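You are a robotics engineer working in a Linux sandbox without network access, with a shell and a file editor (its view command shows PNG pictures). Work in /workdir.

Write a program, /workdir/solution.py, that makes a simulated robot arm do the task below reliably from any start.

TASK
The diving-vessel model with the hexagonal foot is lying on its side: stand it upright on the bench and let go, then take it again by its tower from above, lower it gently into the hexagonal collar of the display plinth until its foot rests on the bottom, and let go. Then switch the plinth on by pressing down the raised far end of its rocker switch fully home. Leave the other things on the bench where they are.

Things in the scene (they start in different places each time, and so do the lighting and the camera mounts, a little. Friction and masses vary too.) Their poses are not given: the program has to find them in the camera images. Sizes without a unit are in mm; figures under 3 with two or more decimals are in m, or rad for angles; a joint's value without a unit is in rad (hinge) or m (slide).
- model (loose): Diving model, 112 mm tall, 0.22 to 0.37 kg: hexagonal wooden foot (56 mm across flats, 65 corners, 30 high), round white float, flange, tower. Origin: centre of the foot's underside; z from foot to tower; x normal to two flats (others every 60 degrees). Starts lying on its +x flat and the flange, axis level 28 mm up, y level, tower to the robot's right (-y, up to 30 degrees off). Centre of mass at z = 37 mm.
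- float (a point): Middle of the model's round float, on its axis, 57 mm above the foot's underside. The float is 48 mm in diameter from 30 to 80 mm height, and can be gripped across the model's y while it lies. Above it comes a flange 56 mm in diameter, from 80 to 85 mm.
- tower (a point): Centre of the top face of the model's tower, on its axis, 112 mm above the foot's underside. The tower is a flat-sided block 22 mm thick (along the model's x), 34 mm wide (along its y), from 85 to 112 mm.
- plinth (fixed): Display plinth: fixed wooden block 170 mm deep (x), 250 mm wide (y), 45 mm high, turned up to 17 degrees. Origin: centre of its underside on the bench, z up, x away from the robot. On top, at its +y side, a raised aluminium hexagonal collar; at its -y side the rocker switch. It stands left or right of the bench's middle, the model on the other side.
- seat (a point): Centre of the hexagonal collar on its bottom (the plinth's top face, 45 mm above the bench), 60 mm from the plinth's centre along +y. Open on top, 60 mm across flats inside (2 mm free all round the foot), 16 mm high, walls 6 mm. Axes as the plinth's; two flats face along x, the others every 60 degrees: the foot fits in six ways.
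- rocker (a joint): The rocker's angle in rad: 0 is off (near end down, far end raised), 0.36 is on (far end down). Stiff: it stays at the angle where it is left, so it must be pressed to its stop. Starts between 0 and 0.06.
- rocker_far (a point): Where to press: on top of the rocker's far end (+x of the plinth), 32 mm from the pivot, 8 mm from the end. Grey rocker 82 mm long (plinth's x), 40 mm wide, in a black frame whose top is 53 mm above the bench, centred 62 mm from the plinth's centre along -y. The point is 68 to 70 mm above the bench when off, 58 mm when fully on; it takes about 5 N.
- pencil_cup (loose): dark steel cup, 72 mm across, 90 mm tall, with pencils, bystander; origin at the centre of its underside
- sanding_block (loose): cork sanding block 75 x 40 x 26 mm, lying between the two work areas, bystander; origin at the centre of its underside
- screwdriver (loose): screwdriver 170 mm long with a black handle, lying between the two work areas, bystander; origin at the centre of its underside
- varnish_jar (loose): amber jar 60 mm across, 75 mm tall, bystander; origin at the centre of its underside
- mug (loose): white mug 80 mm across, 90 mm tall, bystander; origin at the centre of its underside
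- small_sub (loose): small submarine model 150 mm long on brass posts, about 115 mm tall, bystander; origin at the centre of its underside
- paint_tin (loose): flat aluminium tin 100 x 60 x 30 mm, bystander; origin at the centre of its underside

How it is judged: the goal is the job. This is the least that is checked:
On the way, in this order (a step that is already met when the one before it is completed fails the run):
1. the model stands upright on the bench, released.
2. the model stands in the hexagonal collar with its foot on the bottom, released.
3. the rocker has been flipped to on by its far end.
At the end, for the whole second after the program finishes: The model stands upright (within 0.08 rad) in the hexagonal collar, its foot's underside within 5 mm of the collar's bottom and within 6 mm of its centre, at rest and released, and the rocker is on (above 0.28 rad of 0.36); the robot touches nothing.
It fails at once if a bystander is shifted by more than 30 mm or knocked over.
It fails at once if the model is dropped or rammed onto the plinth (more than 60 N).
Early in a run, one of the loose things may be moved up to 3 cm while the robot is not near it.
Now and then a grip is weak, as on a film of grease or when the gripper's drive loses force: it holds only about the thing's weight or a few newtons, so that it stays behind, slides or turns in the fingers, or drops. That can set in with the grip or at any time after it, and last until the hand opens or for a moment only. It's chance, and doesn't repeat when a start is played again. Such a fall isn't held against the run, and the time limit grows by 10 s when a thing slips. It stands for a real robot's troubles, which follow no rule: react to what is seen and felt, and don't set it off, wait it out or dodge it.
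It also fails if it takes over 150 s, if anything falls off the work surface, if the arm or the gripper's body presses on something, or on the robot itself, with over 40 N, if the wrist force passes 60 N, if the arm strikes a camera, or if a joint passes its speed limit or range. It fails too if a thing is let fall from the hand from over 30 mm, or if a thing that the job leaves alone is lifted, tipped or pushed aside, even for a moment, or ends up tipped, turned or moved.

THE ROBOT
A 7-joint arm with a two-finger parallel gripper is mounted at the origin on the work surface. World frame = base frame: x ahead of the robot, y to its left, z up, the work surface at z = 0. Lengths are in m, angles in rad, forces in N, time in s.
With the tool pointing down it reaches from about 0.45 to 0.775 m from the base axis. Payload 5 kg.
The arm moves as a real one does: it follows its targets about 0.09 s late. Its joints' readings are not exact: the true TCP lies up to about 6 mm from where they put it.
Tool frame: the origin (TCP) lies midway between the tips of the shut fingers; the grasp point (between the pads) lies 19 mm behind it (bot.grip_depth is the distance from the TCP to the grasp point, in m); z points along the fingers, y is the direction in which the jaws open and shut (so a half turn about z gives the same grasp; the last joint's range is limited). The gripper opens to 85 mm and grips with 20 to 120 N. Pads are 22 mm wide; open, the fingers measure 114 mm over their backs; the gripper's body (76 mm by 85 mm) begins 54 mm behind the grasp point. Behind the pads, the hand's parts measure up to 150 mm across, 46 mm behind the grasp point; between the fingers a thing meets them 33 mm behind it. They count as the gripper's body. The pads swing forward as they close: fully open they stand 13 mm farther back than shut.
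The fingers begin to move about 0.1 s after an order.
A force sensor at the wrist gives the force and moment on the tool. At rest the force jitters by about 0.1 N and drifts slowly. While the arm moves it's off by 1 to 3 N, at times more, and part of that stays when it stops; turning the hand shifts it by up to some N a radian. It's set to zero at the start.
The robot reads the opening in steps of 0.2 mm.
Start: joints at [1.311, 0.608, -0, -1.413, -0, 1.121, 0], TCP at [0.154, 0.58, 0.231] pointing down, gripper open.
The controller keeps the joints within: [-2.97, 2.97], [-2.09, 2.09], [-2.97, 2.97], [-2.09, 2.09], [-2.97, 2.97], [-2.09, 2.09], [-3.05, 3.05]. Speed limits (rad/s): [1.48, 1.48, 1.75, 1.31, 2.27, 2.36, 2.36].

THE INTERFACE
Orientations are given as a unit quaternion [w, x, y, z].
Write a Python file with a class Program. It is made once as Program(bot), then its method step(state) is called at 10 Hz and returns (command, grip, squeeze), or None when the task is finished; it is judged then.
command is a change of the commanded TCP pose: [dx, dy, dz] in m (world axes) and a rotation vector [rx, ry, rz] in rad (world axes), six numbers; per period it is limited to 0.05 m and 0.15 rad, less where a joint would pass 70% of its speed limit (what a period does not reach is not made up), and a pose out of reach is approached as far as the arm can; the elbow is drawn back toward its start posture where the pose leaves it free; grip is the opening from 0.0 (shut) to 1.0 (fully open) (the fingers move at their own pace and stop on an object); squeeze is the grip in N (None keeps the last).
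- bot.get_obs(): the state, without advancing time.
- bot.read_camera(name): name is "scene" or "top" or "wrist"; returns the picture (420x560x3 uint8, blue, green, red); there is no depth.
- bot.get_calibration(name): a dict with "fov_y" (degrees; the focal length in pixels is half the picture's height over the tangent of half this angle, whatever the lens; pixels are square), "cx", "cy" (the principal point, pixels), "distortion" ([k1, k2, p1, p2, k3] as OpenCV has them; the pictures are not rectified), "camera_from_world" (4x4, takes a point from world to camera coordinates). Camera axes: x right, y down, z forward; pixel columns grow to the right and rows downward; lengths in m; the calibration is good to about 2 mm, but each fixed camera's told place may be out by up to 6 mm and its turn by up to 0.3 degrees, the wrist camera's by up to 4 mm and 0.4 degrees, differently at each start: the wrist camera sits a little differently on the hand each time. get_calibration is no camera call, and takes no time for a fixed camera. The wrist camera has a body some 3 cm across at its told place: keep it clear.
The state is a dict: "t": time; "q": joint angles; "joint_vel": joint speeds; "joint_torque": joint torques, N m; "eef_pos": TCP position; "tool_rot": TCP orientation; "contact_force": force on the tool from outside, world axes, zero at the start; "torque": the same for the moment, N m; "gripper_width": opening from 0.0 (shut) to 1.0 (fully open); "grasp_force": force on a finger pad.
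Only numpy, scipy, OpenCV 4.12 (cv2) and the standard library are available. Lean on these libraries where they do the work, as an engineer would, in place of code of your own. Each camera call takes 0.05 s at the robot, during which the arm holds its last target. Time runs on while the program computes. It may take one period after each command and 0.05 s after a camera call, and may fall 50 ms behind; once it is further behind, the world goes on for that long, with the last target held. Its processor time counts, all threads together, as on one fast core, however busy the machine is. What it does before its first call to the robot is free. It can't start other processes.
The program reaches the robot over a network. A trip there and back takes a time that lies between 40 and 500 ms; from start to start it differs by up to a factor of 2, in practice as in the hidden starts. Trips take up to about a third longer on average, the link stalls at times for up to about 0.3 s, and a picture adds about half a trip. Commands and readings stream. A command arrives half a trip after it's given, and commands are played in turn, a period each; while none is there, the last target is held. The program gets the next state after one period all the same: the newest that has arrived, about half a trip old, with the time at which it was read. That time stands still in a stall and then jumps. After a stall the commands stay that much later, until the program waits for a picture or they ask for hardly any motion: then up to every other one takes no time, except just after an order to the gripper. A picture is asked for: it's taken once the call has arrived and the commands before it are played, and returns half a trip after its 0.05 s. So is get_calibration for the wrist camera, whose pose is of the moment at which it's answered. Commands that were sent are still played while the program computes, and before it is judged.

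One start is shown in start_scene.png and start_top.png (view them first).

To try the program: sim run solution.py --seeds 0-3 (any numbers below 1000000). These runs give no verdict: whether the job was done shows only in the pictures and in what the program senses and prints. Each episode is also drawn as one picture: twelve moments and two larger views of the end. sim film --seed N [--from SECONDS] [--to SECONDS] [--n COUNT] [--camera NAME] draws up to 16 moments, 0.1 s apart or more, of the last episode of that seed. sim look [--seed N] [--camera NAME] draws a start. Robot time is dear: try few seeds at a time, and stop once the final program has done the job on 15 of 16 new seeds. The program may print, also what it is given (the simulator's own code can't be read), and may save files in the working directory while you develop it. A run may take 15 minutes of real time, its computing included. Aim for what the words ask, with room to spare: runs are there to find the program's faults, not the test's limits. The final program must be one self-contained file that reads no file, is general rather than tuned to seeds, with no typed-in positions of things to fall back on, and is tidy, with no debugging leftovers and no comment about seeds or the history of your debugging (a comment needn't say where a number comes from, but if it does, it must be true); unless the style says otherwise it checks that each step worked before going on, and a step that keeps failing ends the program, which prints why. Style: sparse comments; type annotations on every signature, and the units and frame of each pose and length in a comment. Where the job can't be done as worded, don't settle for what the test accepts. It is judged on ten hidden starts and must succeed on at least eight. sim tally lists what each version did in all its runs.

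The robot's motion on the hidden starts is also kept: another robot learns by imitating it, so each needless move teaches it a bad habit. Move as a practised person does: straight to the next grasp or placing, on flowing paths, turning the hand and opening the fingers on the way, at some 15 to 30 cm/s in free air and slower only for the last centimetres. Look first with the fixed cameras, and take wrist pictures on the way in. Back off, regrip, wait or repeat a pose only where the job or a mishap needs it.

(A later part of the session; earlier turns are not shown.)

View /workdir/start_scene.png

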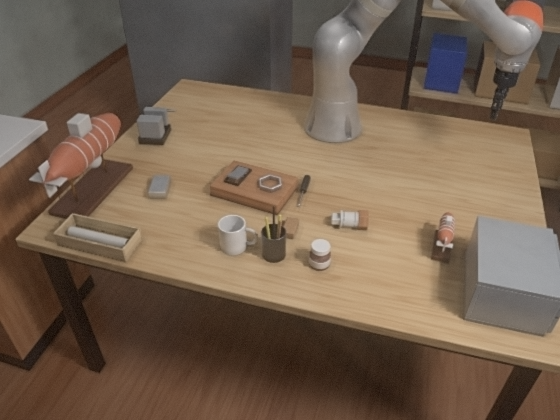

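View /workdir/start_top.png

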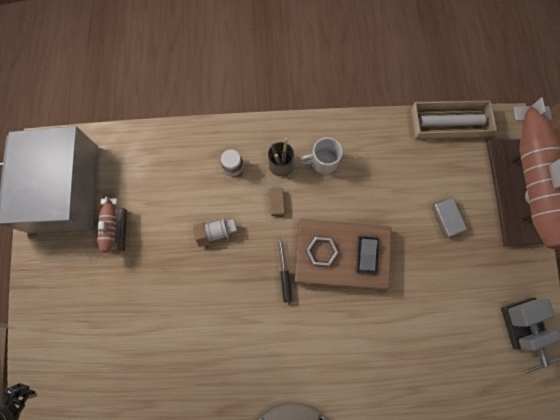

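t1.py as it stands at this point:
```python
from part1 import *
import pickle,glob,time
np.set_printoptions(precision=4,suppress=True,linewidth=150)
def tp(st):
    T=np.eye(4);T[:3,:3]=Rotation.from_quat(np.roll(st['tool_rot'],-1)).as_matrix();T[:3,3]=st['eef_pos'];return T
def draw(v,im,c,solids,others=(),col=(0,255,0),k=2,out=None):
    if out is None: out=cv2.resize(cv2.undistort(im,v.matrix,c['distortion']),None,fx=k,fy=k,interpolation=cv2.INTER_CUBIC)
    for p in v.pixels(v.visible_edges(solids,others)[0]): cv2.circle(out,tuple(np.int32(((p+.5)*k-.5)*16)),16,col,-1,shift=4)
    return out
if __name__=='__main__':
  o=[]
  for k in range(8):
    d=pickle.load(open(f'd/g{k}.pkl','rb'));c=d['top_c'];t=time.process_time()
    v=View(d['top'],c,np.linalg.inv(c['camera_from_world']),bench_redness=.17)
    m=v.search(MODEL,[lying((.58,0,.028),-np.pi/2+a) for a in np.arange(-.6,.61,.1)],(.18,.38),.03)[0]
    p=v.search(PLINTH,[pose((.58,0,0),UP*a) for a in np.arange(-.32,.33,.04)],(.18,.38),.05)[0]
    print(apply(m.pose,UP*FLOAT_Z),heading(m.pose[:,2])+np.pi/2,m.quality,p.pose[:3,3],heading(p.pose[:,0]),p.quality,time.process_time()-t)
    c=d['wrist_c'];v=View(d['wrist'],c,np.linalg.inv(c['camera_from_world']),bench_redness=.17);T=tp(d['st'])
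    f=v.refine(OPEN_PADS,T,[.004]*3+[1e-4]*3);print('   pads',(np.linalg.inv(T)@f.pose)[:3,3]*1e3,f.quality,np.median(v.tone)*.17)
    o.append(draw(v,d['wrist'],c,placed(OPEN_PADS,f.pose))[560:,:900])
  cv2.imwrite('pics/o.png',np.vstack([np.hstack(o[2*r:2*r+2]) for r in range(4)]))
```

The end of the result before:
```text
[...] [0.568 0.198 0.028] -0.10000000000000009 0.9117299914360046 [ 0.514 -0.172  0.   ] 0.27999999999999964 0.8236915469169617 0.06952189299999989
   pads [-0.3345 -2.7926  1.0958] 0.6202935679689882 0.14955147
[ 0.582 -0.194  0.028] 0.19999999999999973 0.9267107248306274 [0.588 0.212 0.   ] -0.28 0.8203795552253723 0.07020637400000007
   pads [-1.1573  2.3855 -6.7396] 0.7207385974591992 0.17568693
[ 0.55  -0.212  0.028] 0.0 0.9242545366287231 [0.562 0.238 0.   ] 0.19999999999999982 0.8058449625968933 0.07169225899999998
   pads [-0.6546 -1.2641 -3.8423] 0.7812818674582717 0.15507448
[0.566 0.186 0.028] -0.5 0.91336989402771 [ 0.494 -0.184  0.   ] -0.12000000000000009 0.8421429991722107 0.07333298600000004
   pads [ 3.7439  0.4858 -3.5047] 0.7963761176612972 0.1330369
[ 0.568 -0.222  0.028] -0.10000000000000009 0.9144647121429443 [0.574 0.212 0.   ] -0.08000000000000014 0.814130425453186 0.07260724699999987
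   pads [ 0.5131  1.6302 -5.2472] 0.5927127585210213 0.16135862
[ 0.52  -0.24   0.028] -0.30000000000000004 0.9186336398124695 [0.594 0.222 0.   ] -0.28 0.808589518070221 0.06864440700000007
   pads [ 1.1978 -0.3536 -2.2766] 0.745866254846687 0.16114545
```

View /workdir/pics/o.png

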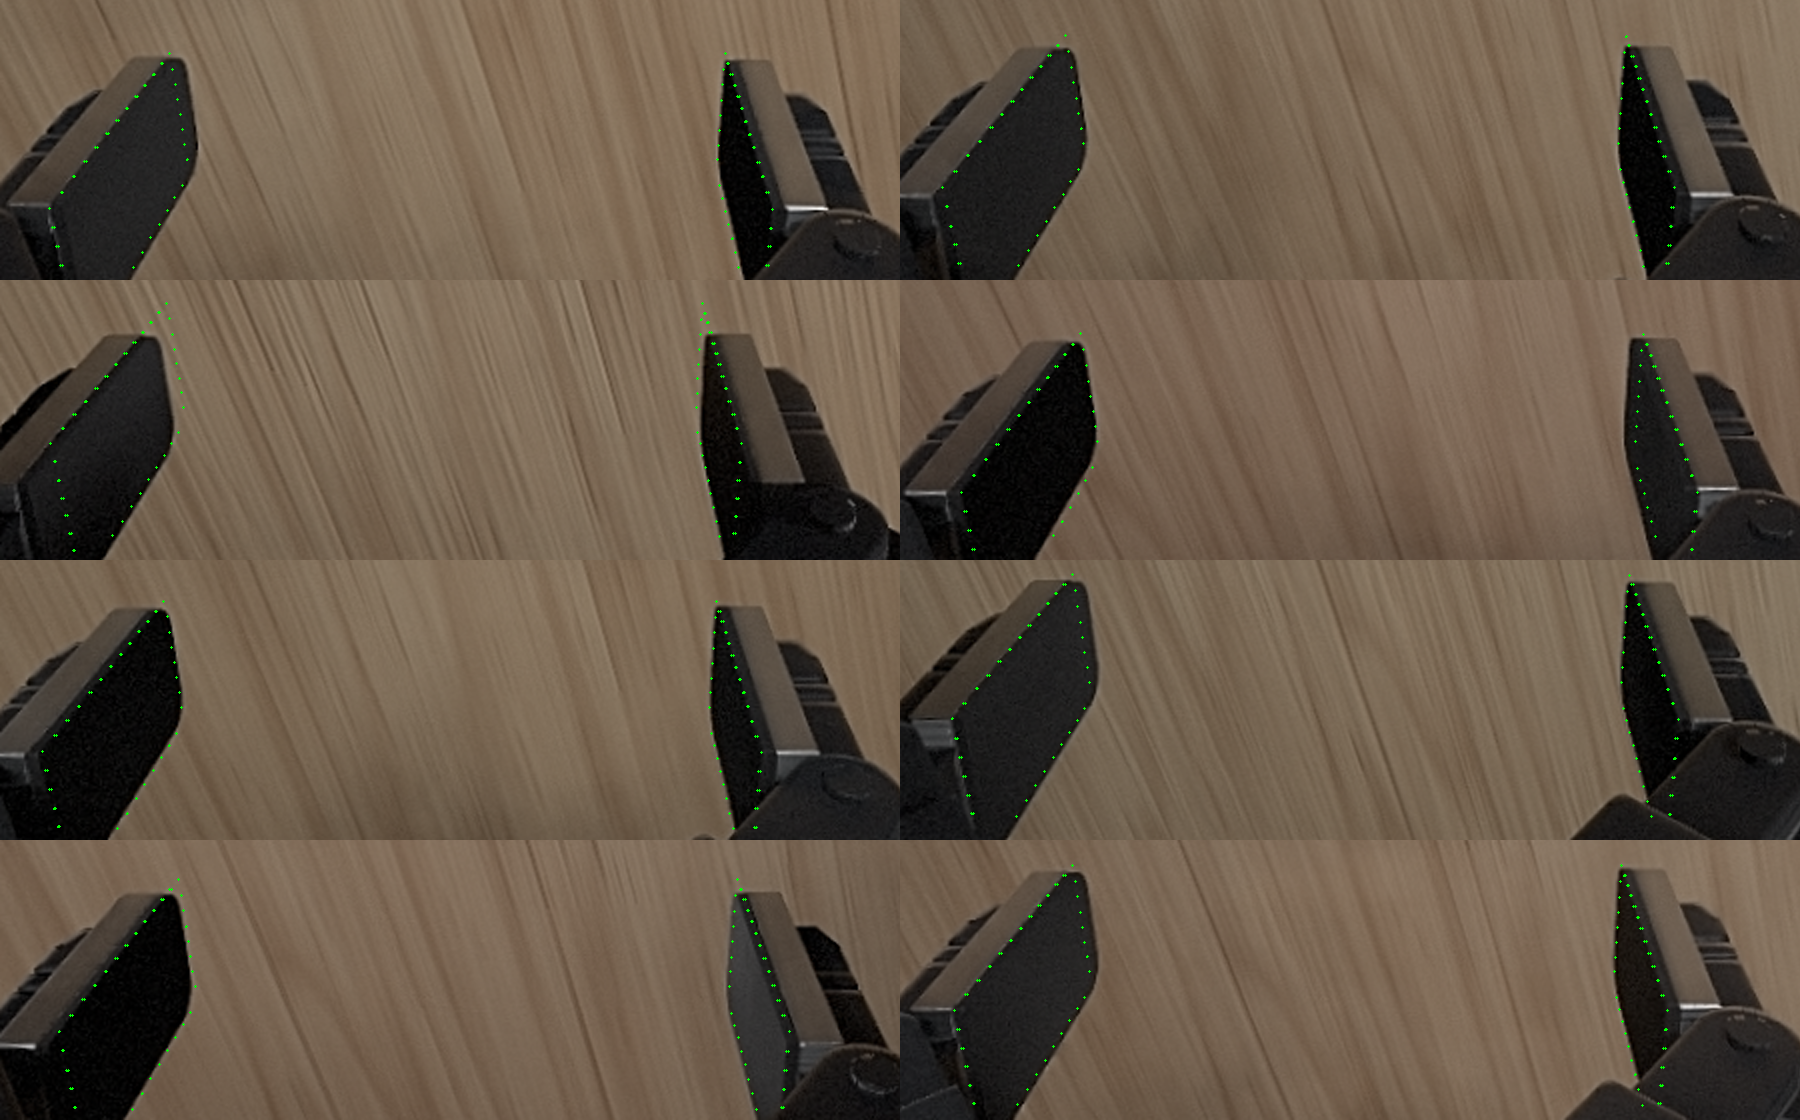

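```bash
cd /workdir; sed -i 's/0.7) + 8))/0.7) + 20))/' part1.py; cat > t2.py <<'E'
from t1 import *
V=[]
for k in range(8):
    d=pickle.load(open(f'd/g{k}.pkl','rb'));c=d['wrist_c'];T=tp(d['st'])
    V.append((View(d['wrist'],c,np.linalg.inv(T)@np.linalg.inv(c['camera_from_world']),bench_redness=.15),d['wrist'],c))
def pads(g,tip,hx,th,L):
    return [prism(rectangle(hx,th/2,y=s*(g+th/2)),-tip-L,-tip) for s in(-1,1)]
def ev(p):
    F=[max((v.refine(pads(*p),pose(s),[.004]*3+[1e-4]*3) for s in [(0,0,0),(.002,0,0),(-.002,0,0)]),key=lambda f:f.quality) for v,_,_ in V]
    return np.mean([f.quality for f in F]),F
p=np.array([.0435,.015,.011,.0075,.037]);best,F=ev(p)
for h in (.001,.0005,.0005,.00025):
    for i in (0,2,3,4):
        for s in(-h,h):
            q=p.copy();q[i]+=s;e,G=ev(q)
            if e>best:best,p,F=e,q,G
    print(p,best,np.mean([f.pose[:3,3] for f in F],0))
for f in F:print(f.pose[:3,3]*1e3,f.quality)
o=[draw(v,im,c,placed(pads(*p),f.pose))[560:,:900] for (v,im,c),f in zip(V,F)]
cv2.imwrite('pics/o.png',np.vstack([np.hstack(o[2*r:2*r+2]) for r in range(4)]))
E
python3 t2.py
cat > t3.py <<'E'
from t1 import *
log,P=pickle.load(open(sorted(glob.glob('d/p*.pkl'))[0],'rb'))
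def view(n,P=P):
    im,st,c=P[n][:3];T=tp(st);return View(im,c,np.linalg.inv(c['camera_from_world']),fingers(T,st['gripper_width']*OPENING),.15),im,c,T
o=[]
S=[.006]*3+[.02,.02,.1]
def rep(n,f): print(n,f.pose[:3,3],f.pose[:3,2],'%.3f q%.2f'%(heading(f.pose[:,1]),f.quality))
v,im,c,T=view('pre');t=time.process_time()
m=v.search(MODEL,[lying((.536,.152,.028),-np.pi/2-.3+a) for a in(-.2,-.1,0,.1,.2)],(.05,.05),.03)[0];rep('s',m)
m=v.refine(MODEL,m.pose,S);rep('pre',m);print(time.process_time()-t);o.append(draw(v,im,c,placed(MODEL,m.pose)))
T0=view('shut')[3];v,im,c,T=view('up');f=v.refine(MODEL,T@np.linalg.inv(T0)@m.pose,[.006]*3+[.15]*3);rep('up',f);o.append(draw(v,im,c,placed(MODEL,f.pose)))
v,im,c,T=view('tower');m=v.search(MODEL,[pose((.54,.17,0),UP*np.pi/2)],(.05,.05),.06)[0];rep('s',m);m=v.refine(MODEL,m.pose,S);rep('tower',m);o.append(draw(v,im,c,placed(MODEL,m.pose)))
v,im,c,T0=view('held');m=v.refine(MODEL,m.pose,S);rep('held',m)
v,im,c,T=view('hover');f=v.refine(MODEL,T@np.linalg.inv(T0)@m.pose,[.006]*3+[.1]*3);rep('hover',f);o.append(draw(v,im,c,placed(MODEL,f.pose)))
for n in('seat','rocker'):
    v,im,c,T=view(n);p=v.search(PLINTH,[pose((.5,-.186,0),UP*.04)],(.02,.02),.055)[0];rep('s',p);p=v.refine(PLINTH,p.pose,[.006]*3+[.01,.01,.05]);rep(n,p);o.append(draw(v,im,c,placed(PLINTH+rocker(.03),p.pose)))
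print([round(v.support(placed(rocker(a),p.pose),placed(PLINTH,p.pose)),2) for a in np.arange(0,.37,.03)])
o=[i[60:,150:850] for i in o]
cv2.imwrite('pics/w.png',np.vstack([np.hstack(o[:3]),np.hstack(o[3:])]))
E
python3 t3.py
```

View /workdir/pics/o.png

View /workdir/pics/w.png

```text
[0.0445 0.015  0.011  0.0075 0.038 ] 0.7429574008317259 [-0.0038 -0.0006  0.0043]
[0.045  0.015  0.011  0.0075 0.038 ] 0.7560127533722856 [-0.0044 -0.0006  0.0051]
[0.045  0.015  0.011  0.0075 0.038 ] 0.7560127533722856 [-0.0044 -0.0006  0.0051]
[0.045  0.015  0.011  0.0075 0.0382] 0.7563247051787285 [-0.0044 -0.0006  0.0053]
[-7.9672 -0.6761  7.295 ] 0.7305579662105383
[-4.5773 -1.0383  5.1157] 0.7933963430476283
[ 0.6113  0.5889 -2.6249] 0.6048032073905851
[-7.2343  0.1233  5.4187] 0.8261268442206058
[-5.1724 -2.4087  6.1748] 0.839424186424512
[-1.9852 -0.3327  6.9232] 0.702232891828372
[-4.7386  0.072   3.7262] 0.8519414809882371
[-4.4374 -1.122  10.1049] 0.7021147213193498
s [0.5723 0.1965 0.028 ] [-0.2955 -0.9553  0.    ] -0.300 q0.92
pre [0.5745 0.1953 0.0297] [-0.3364 -0.9417  0.0077] -0.343 q0.76
0.07957709199999996
up [0.5641 0.1741 0.0433] [-0.0615 -0.0821  0.9947] 0.044 q0.34
s [0.542 0.174 0.   ] [0. 0. 1.] 3.142 q0.94
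tower [0.5411 0.1697 0.0009] [0.0159 0.0497 0.9986] -3.042 q0.54
held [0.5445 0.1678 0.0063] [0.0315 0.0858 0.9958] -3.099 q0.49
hover [ 0.5025 -0.1164  0.0844] [0.0766 0.1436 0.9867] 2.849 q0.49
s [ 0.496 -0.188  0.   ] [0. 0. 1.] 1.611 q0.45
seat [ 0.4959 -0.1837  0.0048] [0.0003 0.0023 1.    ] 1.616 q0.87
s [ 0.496 -0.184  0.   ] [0. 0. 1.] 1.611 q0.73
rocker [ 0.4979 -0.1838  0.0057] [0.0019 0.0013 1.    ] 1.615 q0.84
[0.51, 0.6, 0.63, 0.64, 0.49, 0.42, 0.39, 0.36, 0.35, 0.3, 0.25, 0.23, 0.24]
```

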